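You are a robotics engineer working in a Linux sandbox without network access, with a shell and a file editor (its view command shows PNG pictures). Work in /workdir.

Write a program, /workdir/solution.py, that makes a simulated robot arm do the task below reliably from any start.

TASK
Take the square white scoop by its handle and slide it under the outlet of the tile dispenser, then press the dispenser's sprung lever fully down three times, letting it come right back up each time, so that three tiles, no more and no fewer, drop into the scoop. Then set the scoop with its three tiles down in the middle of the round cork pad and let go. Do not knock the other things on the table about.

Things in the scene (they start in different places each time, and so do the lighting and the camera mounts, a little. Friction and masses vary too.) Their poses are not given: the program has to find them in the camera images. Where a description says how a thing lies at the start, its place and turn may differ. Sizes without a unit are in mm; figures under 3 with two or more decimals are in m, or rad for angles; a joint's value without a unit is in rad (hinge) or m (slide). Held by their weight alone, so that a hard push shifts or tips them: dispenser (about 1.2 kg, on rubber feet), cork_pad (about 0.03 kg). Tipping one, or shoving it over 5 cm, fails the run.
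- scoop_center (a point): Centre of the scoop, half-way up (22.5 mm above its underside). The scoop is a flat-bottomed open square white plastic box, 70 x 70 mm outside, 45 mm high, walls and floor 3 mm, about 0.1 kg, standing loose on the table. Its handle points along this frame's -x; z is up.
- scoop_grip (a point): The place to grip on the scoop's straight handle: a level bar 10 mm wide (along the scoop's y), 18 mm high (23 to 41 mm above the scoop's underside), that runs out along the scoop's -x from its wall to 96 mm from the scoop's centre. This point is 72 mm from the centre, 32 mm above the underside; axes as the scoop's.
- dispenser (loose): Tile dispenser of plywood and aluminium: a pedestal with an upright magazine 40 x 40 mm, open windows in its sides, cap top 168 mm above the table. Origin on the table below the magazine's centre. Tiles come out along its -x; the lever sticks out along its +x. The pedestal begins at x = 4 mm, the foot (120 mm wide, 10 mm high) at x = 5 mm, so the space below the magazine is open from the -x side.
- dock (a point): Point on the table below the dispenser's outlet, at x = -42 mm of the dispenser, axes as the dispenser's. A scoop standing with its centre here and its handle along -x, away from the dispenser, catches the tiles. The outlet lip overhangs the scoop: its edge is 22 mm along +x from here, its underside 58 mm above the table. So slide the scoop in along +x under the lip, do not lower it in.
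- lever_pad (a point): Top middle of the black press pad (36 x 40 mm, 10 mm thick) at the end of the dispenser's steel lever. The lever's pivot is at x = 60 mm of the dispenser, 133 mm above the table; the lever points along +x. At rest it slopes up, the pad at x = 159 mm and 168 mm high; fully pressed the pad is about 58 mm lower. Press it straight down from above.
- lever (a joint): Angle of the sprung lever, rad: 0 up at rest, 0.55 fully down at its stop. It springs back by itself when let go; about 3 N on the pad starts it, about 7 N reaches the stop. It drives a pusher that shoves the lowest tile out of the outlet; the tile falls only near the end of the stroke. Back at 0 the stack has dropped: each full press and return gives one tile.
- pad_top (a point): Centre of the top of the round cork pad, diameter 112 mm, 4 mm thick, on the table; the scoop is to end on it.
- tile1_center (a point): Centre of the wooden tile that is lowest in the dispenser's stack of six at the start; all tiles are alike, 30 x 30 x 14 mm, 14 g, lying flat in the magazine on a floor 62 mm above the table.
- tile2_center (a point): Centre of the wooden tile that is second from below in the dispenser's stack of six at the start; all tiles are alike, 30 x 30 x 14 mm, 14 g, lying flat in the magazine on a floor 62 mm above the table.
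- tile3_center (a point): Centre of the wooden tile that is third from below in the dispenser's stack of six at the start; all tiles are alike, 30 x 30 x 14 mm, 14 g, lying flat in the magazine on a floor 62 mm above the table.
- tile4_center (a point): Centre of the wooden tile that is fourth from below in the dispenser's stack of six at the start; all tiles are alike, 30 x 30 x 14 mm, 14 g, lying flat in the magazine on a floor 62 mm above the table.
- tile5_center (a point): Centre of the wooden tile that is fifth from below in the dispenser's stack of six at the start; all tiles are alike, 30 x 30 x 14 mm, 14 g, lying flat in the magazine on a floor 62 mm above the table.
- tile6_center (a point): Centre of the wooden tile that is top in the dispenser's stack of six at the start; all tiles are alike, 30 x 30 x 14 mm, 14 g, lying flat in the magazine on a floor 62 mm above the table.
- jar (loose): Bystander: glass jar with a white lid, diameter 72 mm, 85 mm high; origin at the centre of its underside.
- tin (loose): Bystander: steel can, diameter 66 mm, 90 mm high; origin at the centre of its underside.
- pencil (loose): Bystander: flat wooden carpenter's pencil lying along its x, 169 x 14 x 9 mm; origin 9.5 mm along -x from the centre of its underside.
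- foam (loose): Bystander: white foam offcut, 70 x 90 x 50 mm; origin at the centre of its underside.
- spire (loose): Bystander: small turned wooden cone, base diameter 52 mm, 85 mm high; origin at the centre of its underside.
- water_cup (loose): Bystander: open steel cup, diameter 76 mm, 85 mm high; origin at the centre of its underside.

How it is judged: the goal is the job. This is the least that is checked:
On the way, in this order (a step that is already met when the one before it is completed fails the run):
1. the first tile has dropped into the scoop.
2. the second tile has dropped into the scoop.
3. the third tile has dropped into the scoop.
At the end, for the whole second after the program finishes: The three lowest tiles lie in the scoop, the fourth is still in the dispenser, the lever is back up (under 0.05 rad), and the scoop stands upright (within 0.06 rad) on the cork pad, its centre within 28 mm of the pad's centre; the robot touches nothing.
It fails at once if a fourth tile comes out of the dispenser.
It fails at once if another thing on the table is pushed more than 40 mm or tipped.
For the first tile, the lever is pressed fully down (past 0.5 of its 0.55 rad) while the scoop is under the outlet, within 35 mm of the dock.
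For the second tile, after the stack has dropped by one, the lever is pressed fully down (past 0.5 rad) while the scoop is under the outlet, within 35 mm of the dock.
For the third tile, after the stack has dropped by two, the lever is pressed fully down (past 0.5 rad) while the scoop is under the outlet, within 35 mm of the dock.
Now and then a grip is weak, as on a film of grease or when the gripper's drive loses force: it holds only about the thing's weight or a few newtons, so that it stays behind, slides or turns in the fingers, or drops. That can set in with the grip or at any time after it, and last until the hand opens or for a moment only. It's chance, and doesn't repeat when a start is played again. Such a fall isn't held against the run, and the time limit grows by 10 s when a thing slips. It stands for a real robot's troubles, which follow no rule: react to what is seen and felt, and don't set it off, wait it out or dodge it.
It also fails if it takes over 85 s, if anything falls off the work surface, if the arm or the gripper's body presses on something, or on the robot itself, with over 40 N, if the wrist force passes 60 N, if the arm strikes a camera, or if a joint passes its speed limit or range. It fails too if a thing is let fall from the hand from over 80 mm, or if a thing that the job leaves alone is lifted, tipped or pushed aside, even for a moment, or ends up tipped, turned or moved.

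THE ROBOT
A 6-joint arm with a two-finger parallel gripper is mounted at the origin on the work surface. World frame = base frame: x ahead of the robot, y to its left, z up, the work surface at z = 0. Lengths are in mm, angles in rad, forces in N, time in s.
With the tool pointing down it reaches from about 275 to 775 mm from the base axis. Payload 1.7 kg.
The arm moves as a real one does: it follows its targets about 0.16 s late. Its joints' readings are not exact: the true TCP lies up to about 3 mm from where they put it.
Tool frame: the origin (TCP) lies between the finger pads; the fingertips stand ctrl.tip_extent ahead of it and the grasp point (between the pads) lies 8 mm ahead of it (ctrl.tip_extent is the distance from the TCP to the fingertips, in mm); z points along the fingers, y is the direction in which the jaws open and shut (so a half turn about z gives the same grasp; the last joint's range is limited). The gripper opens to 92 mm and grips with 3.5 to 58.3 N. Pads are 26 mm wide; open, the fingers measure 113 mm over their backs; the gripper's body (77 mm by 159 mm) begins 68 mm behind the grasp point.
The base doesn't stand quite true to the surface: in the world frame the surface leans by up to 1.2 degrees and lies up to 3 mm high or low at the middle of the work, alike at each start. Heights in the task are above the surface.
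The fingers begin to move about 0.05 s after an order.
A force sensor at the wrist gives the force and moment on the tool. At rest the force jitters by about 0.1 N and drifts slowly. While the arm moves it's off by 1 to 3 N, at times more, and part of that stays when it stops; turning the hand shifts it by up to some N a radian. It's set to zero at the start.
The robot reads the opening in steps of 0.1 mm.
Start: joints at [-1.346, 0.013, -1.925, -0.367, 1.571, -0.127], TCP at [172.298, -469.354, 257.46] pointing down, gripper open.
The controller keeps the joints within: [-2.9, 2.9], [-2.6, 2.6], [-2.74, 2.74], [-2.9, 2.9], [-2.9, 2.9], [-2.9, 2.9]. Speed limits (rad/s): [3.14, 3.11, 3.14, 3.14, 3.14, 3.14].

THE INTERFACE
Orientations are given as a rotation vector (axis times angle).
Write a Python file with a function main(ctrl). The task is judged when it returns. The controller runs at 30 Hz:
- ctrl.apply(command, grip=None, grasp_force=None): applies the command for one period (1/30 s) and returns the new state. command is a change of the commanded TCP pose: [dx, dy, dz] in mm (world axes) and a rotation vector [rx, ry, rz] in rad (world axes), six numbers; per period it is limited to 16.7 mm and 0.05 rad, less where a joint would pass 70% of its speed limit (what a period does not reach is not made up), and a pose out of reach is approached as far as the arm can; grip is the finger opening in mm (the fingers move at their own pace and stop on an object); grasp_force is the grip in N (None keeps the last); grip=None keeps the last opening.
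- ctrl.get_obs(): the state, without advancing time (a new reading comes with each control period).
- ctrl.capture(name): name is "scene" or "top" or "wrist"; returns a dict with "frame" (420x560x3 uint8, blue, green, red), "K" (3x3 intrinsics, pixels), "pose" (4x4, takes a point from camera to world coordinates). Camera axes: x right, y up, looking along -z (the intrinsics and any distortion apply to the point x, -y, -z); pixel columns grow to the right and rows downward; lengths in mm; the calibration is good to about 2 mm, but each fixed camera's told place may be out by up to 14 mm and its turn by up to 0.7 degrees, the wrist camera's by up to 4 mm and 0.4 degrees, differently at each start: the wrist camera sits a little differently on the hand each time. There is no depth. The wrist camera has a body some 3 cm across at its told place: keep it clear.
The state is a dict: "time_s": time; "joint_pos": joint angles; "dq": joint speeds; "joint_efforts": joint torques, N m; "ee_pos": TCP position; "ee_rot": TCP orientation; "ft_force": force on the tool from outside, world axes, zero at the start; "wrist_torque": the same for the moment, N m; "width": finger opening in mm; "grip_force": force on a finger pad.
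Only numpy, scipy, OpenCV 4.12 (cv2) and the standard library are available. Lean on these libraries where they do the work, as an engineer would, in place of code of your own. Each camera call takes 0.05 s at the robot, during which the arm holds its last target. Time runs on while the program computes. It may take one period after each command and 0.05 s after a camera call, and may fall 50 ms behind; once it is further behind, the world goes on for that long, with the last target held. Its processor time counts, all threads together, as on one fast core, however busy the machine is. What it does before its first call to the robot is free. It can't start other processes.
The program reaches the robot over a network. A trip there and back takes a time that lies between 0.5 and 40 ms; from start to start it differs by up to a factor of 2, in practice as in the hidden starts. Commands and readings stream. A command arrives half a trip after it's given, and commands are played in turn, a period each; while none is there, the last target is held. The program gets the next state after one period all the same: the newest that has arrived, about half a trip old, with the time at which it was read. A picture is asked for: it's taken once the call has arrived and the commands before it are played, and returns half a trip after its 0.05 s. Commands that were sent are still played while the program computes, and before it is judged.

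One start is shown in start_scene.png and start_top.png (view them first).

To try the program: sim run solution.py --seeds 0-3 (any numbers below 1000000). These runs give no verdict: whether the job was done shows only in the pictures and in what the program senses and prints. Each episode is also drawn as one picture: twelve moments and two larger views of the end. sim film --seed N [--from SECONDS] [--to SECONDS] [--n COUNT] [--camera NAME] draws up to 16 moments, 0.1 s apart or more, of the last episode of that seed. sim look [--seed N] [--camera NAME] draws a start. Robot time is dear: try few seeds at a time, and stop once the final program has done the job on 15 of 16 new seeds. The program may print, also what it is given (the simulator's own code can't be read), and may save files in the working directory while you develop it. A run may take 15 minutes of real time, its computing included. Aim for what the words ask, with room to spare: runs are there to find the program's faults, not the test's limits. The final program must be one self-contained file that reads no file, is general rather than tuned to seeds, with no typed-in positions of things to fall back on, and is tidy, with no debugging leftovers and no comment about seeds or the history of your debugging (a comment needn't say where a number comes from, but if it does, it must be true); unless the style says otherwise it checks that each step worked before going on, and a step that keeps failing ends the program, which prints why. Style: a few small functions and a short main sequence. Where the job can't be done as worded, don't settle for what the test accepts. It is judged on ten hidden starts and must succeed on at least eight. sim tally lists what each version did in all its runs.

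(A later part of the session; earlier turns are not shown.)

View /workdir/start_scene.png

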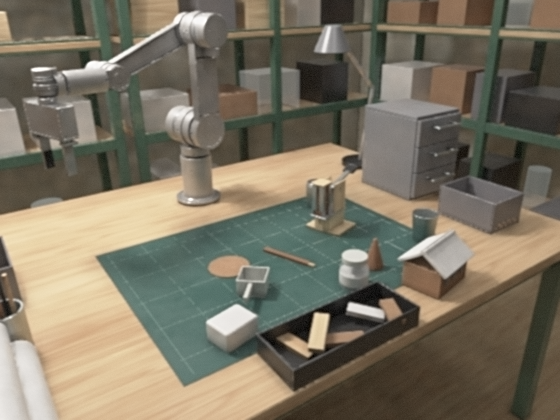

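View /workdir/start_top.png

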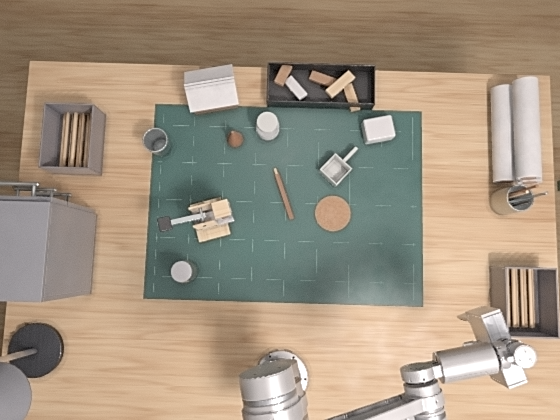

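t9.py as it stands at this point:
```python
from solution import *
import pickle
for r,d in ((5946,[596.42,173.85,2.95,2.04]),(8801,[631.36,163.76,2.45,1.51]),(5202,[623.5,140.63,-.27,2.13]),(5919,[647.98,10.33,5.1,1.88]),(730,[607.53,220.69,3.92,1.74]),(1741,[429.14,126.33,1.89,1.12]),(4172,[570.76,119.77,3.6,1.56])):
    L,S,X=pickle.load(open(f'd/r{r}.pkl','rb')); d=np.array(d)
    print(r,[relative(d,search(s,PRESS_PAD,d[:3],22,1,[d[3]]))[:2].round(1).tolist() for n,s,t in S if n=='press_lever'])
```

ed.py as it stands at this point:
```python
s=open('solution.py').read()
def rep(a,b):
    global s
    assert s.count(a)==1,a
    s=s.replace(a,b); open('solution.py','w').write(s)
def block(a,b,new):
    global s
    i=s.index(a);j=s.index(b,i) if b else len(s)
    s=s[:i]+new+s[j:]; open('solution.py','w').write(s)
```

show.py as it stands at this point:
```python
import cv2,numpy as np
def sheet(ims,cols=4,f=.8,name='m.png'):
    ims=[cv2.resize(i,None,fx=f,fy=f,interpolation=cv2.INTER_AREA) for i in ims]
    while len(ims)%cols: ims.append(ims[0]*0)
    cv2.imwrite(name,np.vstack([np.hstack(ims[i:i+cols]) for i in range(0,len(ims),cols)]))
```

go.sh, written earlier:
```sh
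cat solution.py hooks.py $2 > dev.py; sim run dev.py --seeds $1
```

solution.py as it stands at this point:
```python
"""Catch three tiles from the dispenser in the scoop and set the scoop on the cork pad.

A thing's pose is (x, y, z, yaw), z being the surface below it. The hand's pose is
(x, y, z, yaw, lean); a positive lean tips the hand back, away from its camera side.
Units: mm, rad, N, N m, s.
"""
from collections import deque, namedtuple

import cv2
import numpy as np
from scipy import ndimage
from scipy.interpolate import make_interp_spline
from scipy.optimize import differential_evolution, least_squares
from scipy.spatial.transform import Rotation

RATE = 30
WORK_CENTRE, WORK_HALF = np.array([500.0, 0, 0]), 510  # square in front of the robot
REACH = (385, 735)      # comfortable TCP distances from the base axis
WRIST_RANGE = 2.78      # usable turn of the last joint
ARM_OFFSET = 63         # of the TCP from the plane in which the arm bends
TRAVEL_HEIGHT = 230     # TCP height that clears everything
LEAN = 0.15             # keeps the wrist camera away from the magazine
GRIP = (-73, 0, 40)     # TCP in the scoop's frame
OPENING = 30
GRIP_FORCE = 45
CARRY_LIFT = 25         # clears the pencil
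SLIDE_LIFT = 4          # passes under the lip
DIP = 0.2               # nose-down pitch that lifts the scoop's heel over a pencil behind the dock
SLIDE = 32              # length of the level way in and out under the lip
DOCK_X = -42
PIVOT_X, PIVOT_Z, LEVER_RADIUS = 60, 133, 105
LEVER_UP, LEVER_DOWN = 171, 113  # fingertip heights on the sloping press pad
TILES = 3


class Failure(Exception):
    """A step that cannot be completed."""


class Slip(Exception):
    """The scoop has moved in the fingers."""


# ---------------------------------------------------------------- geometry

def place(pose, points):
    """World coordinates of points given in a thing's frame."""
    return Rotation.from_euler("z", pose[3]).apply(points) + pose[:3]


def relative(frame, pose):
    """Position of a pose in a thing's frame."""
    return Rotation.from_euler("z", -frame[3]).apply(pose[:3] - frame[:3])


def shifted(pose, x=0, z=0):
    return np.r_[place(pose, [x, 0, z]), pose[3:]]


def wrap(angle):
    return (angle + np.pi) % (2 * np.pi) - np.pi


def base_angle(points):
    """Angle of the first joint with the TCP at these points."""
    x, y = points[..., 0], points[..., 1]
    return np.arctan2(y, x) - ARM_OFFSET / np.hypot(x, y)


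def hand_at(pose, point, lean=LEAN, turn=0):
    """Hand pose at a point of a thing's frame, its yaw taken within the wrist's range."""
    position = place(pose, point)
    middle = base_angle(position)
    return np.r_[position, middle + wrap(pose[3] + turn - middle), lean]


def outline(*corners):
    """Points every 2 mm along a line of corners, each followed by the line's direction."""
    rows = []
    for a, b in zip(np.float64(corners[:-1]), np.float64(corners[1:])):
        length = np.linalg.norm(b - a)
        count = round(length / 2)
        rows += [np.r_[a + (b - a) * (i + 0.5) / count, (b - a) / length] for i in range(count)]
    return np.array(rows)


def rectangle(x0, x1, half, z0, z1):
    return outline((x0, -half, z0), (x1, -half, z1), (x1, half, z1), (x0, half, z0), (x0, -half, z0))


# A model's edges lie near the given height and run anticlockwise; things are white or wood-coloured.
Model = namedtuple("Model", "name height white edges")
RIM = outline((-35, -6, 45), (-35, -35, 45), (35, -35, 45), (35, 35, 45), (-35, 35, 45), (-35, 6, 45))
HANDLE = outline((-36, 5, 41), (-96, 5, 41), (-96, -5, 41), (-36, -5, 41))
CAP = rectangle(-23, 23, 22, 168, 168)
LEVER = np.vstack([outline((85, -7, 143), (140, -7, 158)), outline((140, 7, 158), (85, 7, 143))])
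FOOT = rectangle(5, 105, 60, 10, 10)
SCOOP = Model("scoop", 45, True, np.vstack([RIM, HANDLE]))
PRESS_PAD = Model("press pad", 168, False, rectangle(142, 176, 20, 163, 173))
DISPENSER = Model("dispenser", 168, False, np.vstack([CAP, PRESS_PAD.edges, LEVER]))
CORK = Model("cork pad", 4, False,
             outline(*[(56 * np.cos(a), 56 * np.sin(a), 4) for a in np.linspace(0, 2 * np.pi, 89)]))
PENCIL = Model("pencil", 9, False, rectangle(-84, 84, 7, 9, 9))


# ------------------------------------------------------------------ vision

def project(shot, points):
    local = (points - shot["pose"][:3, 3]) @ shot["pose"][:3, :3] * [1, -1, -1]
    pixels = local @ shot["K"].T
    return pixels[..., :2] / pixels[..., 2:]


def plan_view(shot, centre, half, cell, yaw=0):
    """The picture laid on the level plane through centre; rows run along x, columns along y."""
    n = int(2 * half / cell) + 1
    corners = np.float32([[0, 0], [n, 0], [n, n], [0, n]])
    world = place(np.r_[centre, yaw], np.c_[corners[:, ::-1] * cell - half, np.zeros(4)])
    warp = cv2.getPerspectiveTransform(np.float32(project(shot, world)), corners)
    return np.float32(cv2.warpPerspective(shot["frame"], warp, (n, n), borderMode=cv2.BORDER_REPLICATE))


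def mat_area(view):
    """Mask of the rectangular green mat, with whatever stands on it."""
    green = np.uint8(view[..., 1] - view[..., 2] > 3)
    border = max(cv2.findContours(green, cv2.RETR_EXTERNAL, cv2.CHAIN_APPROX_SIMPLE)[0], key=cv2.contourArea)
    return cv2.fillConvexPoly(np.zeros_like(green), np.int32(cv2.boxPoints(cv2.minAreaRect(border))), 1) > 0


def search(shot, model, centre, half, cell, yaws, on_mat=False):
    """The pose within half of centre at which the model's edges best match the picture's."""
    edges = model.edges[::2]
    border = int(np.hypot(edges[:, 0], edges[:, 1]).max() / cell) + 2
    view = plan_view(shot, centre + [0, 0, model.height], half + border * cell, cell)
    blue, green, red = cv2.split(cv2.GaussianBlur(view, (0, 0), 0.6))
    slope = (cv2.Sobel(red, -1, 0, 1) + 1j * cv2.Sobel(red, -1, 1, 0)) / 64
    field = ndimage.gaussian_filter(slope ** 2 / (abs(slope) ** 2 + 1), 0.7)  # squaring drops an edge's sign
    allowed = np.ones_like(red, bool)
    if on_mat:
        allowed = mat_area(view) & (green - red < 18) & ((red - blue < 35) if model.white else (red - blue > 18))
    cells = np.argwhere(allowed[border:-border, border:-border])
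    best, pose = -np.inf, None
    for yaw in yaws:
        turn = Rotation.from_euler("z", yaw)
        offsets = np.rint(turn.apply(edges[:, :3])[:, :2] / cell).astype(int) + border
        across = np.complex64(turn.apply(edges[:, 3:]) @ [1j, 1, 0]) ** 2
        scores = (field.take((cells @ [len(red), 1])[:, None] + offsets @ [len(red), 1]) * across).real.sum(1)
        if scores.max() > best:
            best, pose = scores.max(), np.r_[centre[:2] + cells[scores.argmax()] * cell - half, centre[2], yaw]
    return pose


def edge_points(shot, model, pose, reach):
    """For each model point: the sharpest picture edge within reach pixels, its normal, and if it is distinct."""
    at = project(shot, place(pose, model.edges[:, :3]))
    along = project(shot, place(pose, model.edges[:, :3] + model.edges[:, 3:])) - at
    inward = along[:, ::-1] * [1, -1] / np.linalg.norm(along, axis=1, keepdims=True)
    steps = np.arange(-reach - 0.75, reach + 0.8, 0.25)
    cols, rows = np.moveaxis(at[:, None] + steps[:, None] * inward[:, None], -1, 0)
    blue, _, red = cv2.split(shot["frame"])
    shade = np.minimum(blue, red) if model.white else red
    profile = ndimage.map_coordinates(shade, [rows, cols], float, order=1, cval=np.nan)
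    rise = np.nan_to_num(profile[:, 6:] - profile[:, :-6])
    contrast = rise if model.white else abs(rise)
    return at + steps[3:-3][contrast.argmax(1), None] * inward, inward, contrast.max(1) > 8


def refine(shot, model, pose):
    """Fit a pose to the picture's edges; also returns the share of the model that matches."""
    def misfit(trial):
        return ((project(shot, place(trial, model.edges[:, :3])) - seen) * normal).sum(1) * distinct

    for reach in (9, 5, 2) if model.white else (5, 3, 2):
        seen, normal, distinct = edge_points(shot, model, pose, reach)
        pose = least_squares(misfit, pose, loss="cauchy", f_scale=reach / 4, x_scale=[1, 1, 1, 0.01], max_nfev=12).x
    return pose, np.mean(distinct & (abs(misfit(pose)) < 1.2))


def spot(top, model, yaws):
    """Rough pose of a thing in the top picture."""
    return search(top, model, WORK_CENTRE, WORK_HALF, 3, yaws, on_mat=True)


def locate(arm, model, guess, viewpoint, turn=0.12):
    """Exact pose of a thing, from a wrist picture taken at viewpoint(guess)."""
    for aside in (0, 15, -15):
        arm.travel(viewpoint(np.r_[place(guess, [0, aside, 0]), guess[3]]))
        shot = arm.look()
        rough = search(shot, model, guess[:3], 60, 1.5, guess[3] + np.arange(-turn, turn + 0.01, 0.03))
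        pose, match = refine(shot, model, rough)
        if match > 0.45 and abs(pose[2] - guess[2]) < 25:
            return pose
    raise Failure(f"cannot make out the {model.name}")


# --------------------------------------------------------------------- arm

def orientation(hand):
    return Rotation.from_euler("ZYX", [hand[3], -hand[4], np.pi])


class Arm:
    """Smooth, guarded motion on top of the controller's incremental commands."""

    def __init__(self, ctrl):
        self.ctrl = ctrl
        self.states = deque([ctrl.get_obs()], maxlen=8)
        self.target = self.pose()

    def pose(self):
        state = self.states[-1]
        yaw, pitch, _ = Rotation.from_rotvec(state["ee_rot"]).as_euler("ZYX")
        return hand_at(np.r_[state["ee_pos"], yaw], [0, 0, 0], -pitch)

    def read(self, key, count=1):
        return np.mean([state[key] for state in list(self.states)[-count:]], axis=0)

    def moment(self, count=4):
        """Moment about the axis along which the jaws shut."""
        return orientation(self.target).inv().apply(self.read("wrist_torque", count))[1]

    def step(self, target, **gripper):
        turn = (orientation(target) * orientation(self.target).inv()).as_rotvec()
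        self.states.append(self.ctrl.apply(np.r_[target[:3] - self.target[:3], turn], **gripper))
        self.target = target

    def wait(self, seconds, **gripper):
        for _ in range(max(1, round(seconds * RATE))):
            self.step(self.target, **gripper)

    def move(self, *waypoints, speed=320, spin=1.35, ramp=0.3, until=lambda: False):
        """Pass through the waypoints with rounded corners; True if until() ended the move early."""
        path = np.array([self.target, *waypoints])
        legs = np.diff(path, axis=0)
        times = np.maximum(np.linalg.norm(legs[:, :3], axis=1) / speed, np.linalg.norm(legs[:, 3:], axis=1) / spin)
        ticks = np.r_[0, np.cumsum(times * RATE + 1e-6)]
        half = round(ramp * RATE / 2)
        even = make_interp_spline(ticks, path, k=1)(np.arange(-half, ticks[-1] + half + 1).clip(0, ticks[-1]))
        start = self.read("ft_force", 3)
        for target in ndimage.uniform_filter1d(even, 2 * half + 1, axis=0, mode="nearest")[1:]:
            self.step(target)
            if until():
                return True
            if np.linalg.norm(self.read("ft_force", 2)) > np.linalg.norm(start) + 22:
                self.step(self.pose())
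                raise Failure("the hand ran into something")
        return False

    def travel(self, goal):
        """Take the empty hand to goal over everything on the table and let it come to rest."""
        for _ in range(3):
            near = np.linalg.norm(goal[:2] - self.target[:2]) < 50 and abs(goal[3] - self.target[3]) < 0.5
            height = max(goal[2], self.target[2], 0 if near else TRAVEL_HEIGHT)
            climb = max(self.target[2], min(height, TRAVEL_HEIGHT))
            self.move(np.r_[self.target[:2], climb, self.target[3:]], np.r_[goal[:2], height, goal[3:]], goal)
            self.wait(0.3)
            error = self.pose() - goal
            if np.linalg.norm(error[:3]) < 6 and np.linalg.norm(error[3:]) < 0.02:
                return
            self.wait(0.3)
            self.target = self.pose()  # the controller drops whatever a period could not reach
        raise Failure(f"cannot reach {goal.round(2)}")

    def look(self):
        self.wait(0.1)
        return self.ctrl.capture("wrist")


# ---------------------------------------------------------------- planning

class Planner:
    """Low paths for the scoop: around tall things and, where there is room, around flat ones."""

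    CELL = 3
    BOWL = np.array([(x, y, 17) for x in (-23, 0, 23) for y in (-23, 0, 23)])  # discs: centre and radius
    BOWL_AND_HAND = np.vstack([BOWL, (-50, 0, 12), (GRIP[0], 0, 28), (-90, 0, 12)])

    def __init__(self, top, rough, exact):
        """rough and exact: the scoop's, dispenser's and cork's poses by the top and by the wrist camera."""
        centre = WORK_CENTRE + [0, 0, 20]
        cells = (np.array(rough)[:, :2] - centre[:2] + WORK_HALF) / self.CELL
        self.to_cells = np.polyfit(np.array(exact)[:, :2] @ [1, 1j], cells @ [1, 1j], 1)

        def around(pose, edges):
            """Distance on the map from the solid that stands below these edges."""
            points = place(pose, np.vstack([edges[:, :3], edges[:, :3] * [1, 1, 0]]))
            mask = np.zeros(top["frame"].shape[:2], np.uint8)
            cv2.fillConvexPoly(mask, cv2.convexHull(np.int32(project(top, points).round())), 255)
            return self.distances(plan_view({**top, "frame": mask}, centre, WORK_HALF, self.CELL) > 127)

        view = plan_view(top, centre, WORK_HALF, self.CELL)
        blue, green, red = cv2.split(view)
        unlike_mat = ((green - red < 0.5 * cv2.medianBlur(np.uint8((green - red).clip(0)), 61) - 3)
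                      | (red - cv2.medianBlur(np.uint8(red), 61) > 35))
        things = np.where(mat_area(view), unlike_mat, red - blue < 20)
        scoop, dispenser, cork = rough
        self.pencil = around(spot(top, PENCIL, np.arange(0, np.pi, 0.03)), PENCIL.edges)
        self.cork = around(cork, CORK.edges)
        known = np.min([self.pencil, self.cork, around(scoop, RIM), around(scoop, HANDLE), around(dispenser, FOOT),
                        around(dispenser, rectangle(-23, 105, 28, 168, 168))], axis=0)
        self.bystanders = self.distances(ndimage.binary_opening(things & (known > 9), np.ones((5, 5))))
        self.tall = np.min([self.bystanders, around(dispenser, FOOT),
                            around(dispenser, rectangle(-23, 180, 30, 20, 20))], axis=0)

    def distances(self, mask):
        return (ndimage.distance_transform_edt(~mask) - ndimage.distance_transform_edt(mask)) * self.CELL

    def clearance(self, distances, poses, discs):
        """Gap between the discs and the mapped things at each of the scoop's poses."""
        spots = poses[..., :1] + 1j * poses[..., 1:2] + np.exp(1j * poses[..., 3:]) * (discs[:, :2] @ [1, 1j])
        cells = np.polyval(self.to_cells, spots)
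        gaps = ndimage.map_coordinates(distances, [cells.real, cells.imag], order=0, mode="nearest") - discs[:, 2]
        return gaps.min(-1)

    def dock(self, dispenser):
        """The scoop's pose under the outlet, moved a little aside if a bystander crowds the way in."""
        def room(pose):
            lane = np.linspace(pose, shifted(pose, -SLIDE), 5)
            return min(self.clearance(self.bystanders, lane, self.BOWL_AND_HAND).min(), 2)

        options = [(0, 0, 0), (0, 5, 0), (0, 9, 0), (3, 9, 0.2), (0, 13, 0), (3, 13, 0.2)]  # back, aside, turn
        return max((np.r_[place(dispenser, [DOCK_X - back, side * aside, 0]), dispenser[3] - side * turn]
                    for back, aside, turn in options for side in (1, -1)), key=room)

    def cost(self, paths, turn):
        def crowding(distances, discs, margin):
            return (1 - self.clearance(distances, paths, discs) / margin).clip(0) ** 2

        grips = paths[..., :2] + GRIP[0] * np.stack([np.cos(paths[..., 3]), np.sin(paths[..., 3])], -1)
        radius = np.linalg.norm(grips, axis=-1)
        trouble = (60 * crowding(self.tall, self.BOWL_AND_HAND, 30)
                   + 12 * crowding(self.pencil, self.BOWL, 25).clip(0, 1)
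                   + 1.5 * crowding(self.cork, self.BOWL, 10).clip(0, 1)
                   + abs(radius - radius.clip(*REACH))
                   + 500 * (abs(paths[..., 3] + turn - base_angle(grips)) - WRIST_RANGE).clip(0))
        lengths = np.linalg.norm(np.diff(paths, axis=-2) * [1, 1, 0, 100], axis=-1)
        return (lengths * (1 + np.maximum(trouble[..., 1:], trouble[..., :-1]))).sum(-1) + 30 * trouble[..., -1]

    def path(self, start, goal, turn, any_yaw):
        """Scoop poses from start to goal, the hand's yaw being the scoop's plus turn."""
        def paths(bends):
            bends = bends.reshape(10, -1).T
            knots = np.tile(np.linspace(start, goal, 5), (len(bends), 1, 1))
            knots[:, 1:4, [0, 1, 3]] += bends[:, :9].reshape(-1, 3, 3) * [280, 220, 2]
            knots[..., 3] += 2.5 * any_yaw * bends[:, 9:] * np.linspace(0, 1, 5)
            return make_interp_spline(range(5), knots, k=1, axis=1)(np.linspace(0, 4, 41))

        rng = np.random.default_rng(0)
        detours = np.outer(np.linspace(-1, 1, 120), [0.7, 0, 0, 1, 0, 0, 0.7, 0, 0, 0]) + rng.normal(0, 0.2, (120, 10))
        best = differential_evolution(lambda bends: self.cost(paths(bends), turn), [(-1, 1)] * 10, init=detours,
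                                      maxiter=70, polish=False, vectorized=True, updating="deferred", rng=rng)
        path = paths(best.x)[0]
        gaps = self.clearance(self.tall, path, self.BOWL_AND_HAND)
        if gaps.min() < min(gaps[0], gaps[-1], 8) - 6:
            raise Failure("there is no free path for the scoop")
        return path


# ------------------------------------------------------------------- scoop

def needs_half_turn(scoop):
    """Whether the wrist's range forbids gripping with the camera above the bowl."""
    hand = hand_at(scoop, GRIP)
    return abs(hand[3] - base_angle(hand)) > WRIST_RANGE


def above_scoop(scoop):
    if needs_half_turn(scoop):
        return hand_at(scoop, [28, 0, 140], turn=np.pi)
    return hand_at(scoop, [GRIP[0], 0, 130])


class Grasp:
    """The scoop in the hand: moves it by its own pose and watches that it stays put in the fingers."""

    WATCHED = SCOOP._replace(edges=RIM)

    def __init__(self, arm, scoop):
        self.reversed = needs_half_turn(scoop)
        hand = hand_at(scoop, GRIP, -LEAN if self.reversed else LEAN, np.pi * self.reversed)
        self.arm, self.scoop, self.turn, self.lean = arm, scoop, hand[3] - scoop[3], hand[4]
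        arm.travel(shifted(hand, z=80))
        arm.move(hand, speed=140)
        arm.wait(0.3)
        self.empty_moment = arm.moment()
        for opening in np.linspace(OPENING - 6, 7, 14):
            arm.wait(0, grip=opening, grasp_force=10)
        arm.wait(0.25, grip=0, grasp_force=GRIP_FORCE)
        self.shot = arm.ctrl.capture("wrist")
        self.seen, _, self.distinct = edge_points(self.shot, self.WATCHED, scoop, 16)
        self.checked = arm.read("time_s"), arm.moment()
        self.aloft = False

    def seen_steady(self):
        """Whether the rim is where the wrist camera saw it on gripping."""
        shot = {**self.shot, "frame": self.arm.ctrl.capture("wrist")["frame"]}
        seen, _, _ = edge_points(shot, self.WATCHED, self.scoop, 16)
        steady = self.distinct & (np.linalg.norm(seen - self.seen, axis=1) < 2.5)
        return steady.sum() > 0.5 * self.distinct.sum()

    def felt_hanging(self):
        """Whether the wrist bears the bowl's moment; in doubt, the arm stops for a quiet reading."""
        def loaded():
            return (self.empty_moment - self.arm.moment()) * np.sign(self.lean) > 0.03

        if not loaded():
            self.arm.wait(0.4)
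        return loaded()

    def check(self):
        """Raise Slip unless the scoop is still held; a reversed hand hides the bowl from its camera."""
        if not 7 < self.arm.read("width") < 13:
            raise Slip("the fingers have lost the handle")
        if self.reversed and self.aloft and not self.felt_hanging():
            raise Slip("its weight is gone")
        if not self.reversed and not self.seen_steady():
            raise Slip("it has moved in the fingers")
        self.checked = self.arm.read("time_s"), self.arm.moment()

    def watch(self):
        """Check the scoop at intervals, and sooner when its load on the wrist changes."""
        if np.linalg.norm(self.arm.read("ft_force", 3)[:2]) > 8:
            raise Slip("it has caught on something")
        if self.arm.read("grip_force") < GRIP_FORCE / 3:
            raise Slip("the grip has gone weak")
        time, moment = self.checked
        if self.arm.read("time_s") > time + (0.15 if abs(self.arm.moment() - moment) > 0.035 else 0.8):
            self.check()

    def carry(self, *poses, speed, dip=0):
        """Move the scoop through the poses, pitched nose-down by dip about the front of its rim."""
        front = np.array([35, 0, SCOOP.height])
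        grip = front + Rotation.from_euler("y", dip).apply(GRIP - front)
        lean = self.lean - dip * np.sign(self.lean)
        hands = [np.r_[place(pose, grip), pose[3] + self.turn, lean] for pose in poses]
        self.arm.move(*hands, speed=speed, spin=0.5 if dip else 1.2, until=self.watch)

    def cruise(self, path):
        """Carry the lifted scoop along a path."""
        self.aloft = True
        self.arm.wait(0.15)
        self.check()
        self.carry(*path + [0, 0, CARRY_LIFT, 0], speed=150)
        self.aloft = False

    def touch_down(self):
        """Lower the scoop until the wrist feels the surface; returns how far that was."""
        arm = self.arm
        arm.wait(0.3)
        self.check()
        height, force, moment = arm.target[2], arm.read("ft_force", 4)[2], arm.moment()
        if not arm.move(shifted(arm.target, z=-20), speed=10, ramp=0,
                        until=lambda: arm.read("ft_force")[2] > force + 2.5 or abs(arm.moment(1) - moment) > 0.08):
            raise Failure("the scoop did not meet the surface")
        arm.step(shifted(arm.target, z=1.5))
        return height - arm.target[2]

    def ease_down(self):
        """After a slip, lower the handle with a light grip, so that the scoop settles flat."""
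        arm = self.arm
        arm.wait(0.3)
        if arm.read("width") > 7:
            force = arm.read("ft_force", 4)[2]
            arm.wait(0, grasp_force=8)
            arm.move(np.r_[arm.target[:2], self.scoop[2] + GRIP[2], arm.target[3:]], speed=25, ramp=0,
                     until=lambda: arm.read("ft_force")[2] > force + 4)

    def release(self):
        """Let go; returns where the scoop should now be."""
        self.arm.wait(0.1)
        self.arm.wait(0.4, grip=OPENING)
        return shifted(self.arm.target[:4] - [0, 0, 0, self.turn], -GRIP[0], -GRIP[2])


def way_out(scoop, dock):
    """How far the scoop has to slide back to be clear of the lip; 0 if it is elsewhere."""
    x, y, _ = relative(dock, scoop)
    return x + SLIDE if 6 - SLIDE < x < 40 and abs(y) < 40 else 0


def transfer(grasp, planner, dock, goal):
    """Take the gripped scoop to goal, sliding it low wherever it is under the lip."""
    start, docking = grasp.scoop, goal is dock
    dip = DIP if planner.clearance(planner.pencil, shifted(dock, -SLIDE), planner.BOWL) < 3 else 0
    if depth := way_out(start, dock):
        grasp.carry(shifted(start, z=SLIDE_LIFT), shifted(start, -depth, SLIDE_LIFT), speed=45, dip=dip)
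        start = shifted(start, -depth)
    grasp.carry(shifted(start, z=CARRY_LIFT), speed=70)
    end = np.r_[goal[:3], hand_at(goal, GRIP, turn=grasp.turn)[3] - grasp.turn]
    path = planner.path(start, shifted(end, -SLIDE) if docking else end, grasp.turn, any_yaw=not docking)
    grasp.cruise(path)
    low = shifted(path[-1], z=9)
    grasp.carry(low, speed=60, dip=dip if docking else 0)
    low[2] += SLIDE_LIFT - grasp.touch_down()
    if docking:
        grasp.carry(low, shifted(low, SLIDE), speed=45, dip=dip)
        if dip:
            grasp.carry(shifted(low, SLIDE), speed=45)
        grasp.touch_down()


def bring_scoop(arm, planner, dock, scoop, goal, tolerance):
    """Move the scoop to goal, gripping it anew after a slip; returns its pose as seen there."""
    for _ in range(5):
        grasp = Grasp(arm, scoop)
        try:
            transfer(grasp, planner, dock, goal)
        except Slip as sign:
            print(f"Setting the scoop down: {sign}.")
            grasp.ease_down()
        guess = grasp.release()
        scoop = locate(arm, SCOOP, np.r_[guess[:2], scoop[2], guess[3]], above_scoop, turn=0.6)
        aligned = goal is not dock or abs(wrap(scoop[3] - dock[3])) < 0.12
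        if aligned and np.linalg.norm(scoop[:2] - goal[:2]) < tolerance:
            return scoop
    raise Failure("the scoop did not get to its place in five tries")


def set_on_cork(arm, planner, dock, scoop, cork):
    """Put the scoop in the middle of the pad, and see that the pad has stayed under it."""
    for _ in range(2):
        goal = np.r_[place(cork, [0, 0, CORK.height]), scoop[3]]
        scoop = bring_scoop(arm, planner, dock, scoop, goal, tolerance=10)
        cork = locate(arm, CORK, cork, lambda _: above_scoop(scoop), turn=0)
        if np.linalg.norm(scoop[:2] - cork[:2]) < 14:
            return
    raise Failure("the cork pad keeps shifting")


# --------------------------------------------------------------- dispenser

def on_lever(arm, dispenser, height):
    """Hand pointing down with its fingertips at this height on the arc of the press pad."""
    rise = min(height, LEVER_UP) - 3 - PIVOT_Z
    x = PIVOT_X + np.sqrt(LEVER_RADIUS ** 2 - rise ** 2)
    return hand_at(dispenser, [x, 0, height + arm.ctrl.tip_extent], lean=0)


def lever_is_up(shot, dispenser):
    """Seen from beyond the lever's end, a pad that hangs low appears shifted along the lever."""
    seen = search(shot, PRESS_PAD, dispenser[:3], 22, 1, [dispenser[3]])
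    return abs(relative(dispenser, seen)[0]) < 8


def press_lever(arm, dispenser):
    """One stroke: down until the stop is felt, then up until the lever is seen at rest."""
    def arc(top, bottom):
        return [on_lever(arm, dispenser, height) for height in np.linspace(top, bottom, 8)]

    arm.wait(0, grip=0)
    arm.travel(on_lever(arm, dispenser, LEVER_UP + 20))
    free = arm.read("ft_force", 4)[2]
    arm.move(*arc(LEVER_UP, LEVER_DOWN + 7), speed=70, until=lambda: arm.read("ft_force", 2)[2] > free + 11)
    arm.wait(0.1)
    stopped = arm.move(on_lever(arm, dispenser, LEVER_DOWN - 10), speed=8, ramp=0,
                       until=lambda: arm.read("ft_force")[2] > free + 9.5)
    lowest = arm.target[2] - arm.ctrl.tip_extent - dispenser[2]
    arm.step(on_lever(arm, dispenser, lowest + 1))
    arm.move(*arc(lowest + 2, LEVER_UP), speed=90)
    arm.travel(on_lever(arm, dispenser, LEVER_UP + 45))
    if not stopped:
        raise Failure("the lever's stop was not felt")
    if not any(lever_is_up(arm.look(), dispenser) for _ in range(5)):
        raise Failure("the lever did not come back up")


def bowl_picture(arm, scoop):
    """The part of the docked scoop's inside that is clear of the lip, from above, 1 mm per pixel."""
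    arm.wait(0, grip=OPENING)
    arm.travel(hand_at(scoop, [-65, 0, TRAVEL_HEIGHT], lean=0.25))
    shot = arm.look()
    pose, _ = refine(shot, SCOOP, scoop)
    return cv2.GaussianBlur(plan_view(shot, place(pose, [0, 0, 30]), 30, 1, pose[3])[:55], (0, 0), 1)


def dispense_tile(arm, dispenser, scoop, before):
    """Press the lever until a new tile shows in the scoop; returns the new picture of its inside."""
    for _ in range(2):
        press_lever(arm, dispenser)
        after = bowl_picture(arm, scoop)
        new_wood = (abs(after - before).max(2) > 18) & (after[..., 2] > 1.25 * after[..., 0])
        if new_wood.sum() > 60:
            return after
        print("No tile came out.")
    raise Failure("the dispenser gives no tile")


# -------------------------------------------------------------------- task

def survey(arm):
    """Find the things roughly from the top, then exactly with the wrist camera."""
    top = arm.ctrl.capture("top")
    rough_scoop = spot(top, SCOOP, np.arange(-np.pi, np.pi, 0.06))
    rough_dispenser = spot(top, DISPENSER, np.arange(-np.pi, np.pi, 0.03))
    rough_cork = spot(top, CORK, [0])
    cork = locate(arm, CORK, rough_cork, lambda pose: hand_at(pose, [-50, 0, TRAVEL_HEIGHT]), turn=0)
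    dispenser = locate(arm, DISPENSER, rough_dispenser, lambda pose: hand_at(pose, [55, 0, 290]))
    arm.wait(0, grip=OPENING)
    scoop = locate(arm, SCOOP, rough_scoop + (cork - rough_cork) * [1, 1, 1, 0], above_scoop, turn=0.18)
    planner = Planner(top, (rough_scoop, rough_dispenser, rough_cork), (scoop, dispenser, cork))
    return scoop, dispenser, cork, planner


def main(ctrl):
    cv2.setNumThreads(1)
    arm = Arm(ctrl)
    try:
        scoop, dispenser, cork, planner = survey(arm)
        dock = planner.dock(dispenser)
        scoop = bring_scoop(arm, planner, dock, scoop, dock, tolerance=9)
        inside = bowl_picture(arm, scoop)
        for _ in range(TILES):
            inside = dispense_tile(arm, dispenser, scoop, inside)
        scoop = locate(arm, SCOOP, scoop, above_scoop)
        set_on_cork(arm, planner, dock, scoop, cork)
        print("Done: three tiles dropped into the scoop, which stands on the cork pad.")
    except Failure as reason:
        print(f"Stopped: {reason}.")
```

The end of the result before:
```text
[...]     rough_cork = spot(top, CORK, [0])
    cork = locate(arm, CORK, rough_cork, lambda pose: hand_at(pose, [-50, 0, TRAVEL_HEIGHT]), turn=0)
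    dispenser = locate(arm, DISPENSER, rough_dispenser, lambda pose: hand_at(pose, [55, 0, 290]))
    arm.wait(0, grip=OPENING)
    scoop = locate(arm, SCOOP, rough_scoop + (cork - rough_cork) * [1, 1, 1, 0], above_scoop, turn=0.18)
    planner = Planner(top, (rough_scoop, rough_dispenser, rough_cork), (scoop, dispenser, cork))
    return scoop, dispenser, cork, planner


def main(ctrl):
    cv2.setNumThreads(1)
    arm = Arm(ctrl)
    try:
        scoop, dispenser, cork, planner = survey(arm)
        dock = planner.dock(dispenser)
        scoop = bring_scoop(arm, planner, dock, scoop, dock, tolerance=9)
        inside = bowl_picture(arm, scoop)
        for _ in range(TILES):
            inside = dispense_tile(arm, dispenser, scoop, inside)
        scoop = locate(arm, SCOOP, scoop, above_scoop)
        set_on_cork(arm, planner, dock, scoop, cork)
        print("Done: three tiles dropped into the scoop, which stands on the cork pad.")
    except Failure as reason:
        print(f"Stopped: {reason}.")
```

```bash
cd /workdir; cat > t9.py <<'E'
import pickle,itertools,numpy as np
for r,z in ((5946,2.95),(8801,2.45),(5202,-.27),(5919,5.1),(730,3.92),(1741,1.89),(4172,3.6)):
    L,S,X=pickle.load(open(f'd/r{r}.pkl','rb'))
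    for k,g in itertools.groupby(L,lambda x:x[0]):
        if k!='press_lever': continue
        O=[o for _,o in g]; h=np.array([o['ee_pos'][2]-19-z for o in O]); i=h.argmin(); T=np.array([o['wrist_torque'] for o in O]); T=np.linalg.norm(T-T[-4:].mean(0),axis=1); G=np.array([o['grip_force'] for o in O]); F=np.array([o['ft_force'][2] for o in O])
        up=np.arange(len(h))>i
        print(r,'low %.1f'%h[i],'pad up %.1f'%h[up&(G>.2)].max(),'torque up %.1f'%h[up&(T>.1)].max(),'free noise %.2f'%T[up&(h>180)].max(),'pre-stop F %.1f'%(F[~up&(h>h[i]+2)].max()-F[-4:].mean()), 'peak %.1f'%F.max())
E
python3 t9.py
```

```text
5946 low 109.9 pad up 168.9 torque up 168.9 free noise 0.02 pre-stop F 7.8 peak 13.6
8801 low 112.8 pad up 171.2 torque up 171.2 free noise 0.02 pre-stop F 7.6 peak 11.7
8801 low 112.7 pad up 171.2 torque up 171.2 free noise 0.02 pre-stop F 7.4 peak 12.8
8801 low 112.7 pad up 171.2 torque up 171.2 free noise 0.02 pre-stop F 7.1 peak 11.5
5202 low 115.0 pad up 171.2 torque up 171.2 free noise 0.02 pre-stop F 8.0 peak 12.5
5202 low 115.0 pad up 171.2 torque up 171.2 free noise 0.02 pre-stop F 8.1 peak 13.1
5202 low 114.9 pad up 171.2 torque up 171.2 free noise 0.03 pre-stop F 7.5 peak 13.5
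5919 low 110.2 pad up 169.4 torque up 168.6 free noise 0.02 pre-stop F 7.9 peak 12.5
5919 low 110.1 pad up 169.4 torque up 169.4 free noise 0.02 pre-stop F 7.6 peak 13.0
5919 low 110.1 pad up 169.4 torque up 168.4 free noise 0.02 pre-stop F 8.1 peak 13.4
730 low 109.6 pad up 168.4 torque up 168.4 free noise 0.02 pre-stop F 7.4 peak 12.4
730 low 109.6 pad up 168.3 torque up 168.3 free noise 0.02 pre-stop F 6.7 peak 13.4
730 low 109.5 pad up 168.3 torque up 168.3 free noise 0.01 pre-stop F 6.9 peak 13.3
1741 low 112.6 pad up 169.1 torque up 169.1 free noise 0.03 pre-stop F 7.3 peak 12.7
1741 low 112.5 pad up 169.1 torque up 169.1 free noise 0.02 pre-stop F 7.0 peak 12.6
1741 low 112.4 pad up 168.9 torque up 168.9 free noise 0.03 pre-stop F 7.0 peak 12.7
4172 low 111.6 pad up 167.6 torque up 167.6 free noise 0.02 pre-stop F 7.5 peak 13.5
4172 low 111.5 pad up 168.8 torque up 168.8 free noise 0.02 pre-stop F 7.4 peak 13.9
4172 low 111.5 pad up 168.7 torque up 168.7 free noise 0.01 pre-stop F 8.0 peak 13.9
```

```bash
cd /workdir; python3 - <<'E'
from ed import *
block('def lever_is_up','def bowl_picture','''def press_lever(arm, dispenser):
    """Press until the stop is felt and let go; returns how far the lever followed the fingers back up."""
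    def arc(start, end):
        return [on_lever(arm, dispenser, height) for height in np.linspace(start, end, 8)]

    def note_contact():
        if np.linalg.norm(arm.read("wrist_torque") - free_torque) > 0.08 or arm.read("grip_force") > 0.2:
            touched.append(arm.read("ee_pos")[2])

    arm.wait(0, grip=0)
    arm.travel(on_lever(arm, dispenser, LEVER_UP + 20))
    free_force, free_torque = arm.read("ft_force", 4)[2], arm.read("wrist_torque", 4)
    arm.move(*arc(LEVER_UP, LEVER_DOWN + 7), speed=70, until=lambda: arm.read("ft_force", 2)[2] > free_force + 11)
    arm.wait(0.2)
    arm.move(on_lever(arm, dispenser, LEVER_DOWN - 12), speed=8, ramp=0,
             until=lambda: arm.read("ft_force")[2] > free_force + 9.5)
    lowest = arm.target[2] - arm.ctrl.tip_extent - dispenser[2]
    touched = [arm.read("ee_pos")[2]]
    arm.step(on_lever(arm, dispenser, lowest + 1))
    arm.move(*arc(lowest + 2, LEVER_UP), speed=90, until=note_contact)
    arm.move(on_lever(arm, dispenser, LEVER_UP + 35), speed=130, until=note_contact)
    return np.ptp(touched)


''')
block('    for _ in range(2):\n        press_lever','# -------------------------------------------------------------------- task','''    for _ in range(2):
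        stroke = press_lever(arm, dispenser)
        after = bowl_picture(arm, scoop)
        new_wood = (abs(after - before).max(2) > 18) & (after[..., 2] > 1.25 * after[..., 0])
        if new_wood.sum() < 60:
            print(f"No tile came out after a stroke of {stroke:.0f} mm.")
        elif stroke < LEVER_UP - LEVER_DOWN - 8:
            raise Failure(f"the lever made a stroke of only {stroke:.0f} mm")
        else:
            print(f"A tile dropped into the scoop after a stroke of {stroke:.0f} mm.")
            return after
    raise Failure("the dispenser gives no tile")


''')
rep('PRESS_PAD = Model("press pad", 168, False, rectangle(142, 176, 20, 163, 173))\n','')
rep('LEVER = np.vstack','PRESS_PAD = rectangle(142, 176, 20, 163, 173)\nLEVER = np.vstack')
rep('PRESS_PAD.edges','PRESS_PAD')
rep('def shifted(pose, x=0, z=0):\n','def shifted(pose, x=0, z=0):\n    """The pose moved along its own x and upwards."""\n')
E
cat > end.py <<'E'
import sys,pickle
from show import *
rows=[]
for r in sys.argv[1:]:
    L,S,X=pickle.load(open(f'd/r{r}.pkl','rb'))
    a,b=[cv2.resize(S[i][1]['frame'][55:325,105:465],(560,420),interpolation=cv2.INTER_CUBIC) for i in (0,-1)]
    d=np.uint8((128+1.5*(b.astype(int)-a)).clip(0,255))
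    rows+=[cv2.putText(a,r,(5,410),0,1,(0,0,255),2),d,[s for n,s,t in S if n=='bowl_picture'][-1]['frame'],S[-2][1]['frame']]
sheet(rows,4,.7)
E
sh go.sh 100-103 | tee o.txt; python3 end.py $(grep -o 'd/r[0-9]*' o.txt | cut -c4-)
```

View /workdir/m.png

```text
seed 100: ran (60.48 s, 1.68 s of it while the program computed)
  peaks (forces smoothed over 0.04 s; joint_speed as a share of its limit): {'wrist_N': 12.4, 'joint_speed': 0.42}
  printed:
    3.1 locate cork pad [ 504.57 -143.56    1.76    0.  ] 0.99
    4.6 locate dispenser [528.02  41.9    3.21   0.99] 0.81
    7.2 locate scoop [ 544.87 -262.14    7.18    1.97] 0.99
    7.2 dock 0.0
    9.8 __init__ turn 0.00
    Setting the scoop down: the grip has gone weak.
    10.3 ease_down 
    11.8 locate scoop [ 544.98 -262.04    7.14    1.97] 1.0
    14.4 __init__ turn -0.00
    15.2 path 
    20.4 touch_down 7.5
    22.7 touch_down 4.2
    24.2 locate scoop [504.95   6.12   3.65   0.99] 0.75
    A tile dropped into the scoop after a stroke of 57 mm.
    32.7 dispense_tile 946
    A tile dropped into the scoop after a stroke of 57 mm.
    40.2 dispense_tile 983
    A tile dropped into the scoop after a stroke of 57 mm.
    47.6 dispense_tile 1027
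    48.8 locate scoop [504.99   6.16   3.72   0.99] 0.71
    51.3 __init__ turn -0.00
    53.3 path 
    56.9 touch_down 5.2
    58.3 locate scoop [ 505.1  -143.55    8.96    1.1 ] 0.85
    59.1 locate cork pad [ 506.48 -145.69    2.38    0.  ] 0.87
    Done: three tiles dropped into the scoop, which stands on the cork pad.
    d/r5730.pkl 59.0667
seed 101: ran (63.03 s, 1.6 s of it while the program computed)
  peaks (forces smoothed over 0.04 s; joint_speed as a share of its limit): {'wrist_N': 13.0, 'joint_speed': 0.53}
  printed:
    3.0 locate cork pad [ 585.71 -212.46    4.8     0.01] 1.0
    5.1 locate dispenser [642.51 154.82   4.47   1.78] 0.74
    7.8 locate scoop [ 417.27 -166.76    5.31    3.02] 0.94
    7.8 dock 9.0
    11.4 __init__ turn -3.14
    12.1 path 
    17.6 touch_down 7.5
    19.6 touch_down 4.5
    24.0 locate scoop [643.73 103.8    5.55   1.58] 0.87
    A tile dropped into the scoop after a stroke of 57 mm.
    33.1 dispense_tile 959
    A tile dropped into the scoop after a stroke of 57 mm.
    40.9 dispense_tile 528
    A tile dropped into the scoop after a stroke of 57 mm.
    48.8 dispense_tile 631
    49.9 locate scoop [643.71 103.72   5.73   1.58] 0.88
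    52.5 __init__ turn 0.00
    54.4 path 
    59.4 touch_down 5.5
    60.9 locate scoop [ 586.15 -212.64   11.58    1.22] 0.97
    61.6 locate cork pad [ 588.23 -214.05    5.43    0.  ] 0.86
    Done: three tiles dropped into the scoop, which stands on the cork pad.
    d/r9293.pkl 61.6167
seed 102: ran (59.86 s, 2.34 s of it while the program computed)
  peaks (forces smoothed over 0.04 s; joint_speed as a share of its limit): {'wrist_N': 13.36, 'joint_speed': 0.39}
  printed:
    3.2 locate cork pad [ 326.42 -347.92   -1.67   -0.03] 0.98
    5.6 locate dispenser [425.71  92.83  -1.89   1.52] 0.67
    8.6 locate scoop [ 620.37 -322.27    6.26   -0.8 ] 0.96
    8.6 dock 0.0
    11.3 __init__ turn -0.00
    12.1 path 
    18.0 touch_down 6.5
    20.4 touch_down 4.2
    21.8 locate scoop [423.14  51.92  -1.32   1.52] 0.84
    A tile dropped into the scoop after a stroke of 59 mm.
    30.2 dispense_tile 953
    A tile dropped into the scoop after a stroke of 59 mm.
    37.5 dispense_tile 862
    A tile dropped into the scoop after a stroke of 59 mm.
    44.8 dispense_tile 477
    45.9 locate scoop [423.18  51.87  -1.03   1.52] 0.82
    48.5 __init__ turn -0.00
    50.5 path 
    56.2 touch_down 5.2
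    57.6 locate scoop [ 326.22 -348.03    5.54    1.55] 0.96
    58.4 locate cork pad [ 325.05 -345.51   -0.9    -0.05] 0.84
    Done: three tiles dropped into the scoop, which stands on the cork pad.
    d/r620.pkl 58.375
seed 103: ran (59.84 s, 1.51 s of it while the program computed)
  peaks (forces smoothed over 0.04 s; joint_speed as a share of its limit): {'wrist_N': 12.74, 'joint_speed': 0.36}
  printed:
    2.9 locate cork pad [ 421.97 -215.71    1.38    0.02] 1.0
    5.2 locate dispenser [538.75 198.16   1.93   1.63] 0.79
    7.9 locate scoop [ 575.15 -171.05    6.15    0.26] 0.91
    7.9 dock 0.0
    10.6 __init__ turn -0.00
    11.5 path 
    16.8 touch_down 7.5
    19.1 touch_down 4.2
    20.6 locate scoop [543.11 157.39   1.7    1.63] 0.72
    A tile dropped into the scoop after a stroke of 57 mm.
    29.5 dispense_tile 1007
    A tile dropped into the scoop after a stroke of 57 mm.
    37.1 dispense_tile 1060
    A tile dropped into the scoop after a stroke of 57 mm.
    44.9 dispense_tile 680
    46.0 locate scoop [543.15 157.61   2.1    1.63] 0.73
    48.6 __init__ turn -0.00
    50.6 path 
    56.2 touch_down 6.5
    57.7 locate scoop [ 423.87 -215.33    7.77    1.69] 0.91
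    58.4 locate cork pad [ 427.2  -214.98    1.55    0.01] 0.88
    Done: three tiles dropped into the scoop, which stands on the cork pad.
    d/r6619.pkl 58.425
seed 100 drawn, picture: /workdir/pics/film_13_100.png
seed 101 drawn, picture: /workdir/pics/film_13_101.png
seed 102 drawn, picture: /workdir/pics/film_13_102.png
seed 103 drawn, picture: /workdir/pics/film_13_103.png
4 run
```

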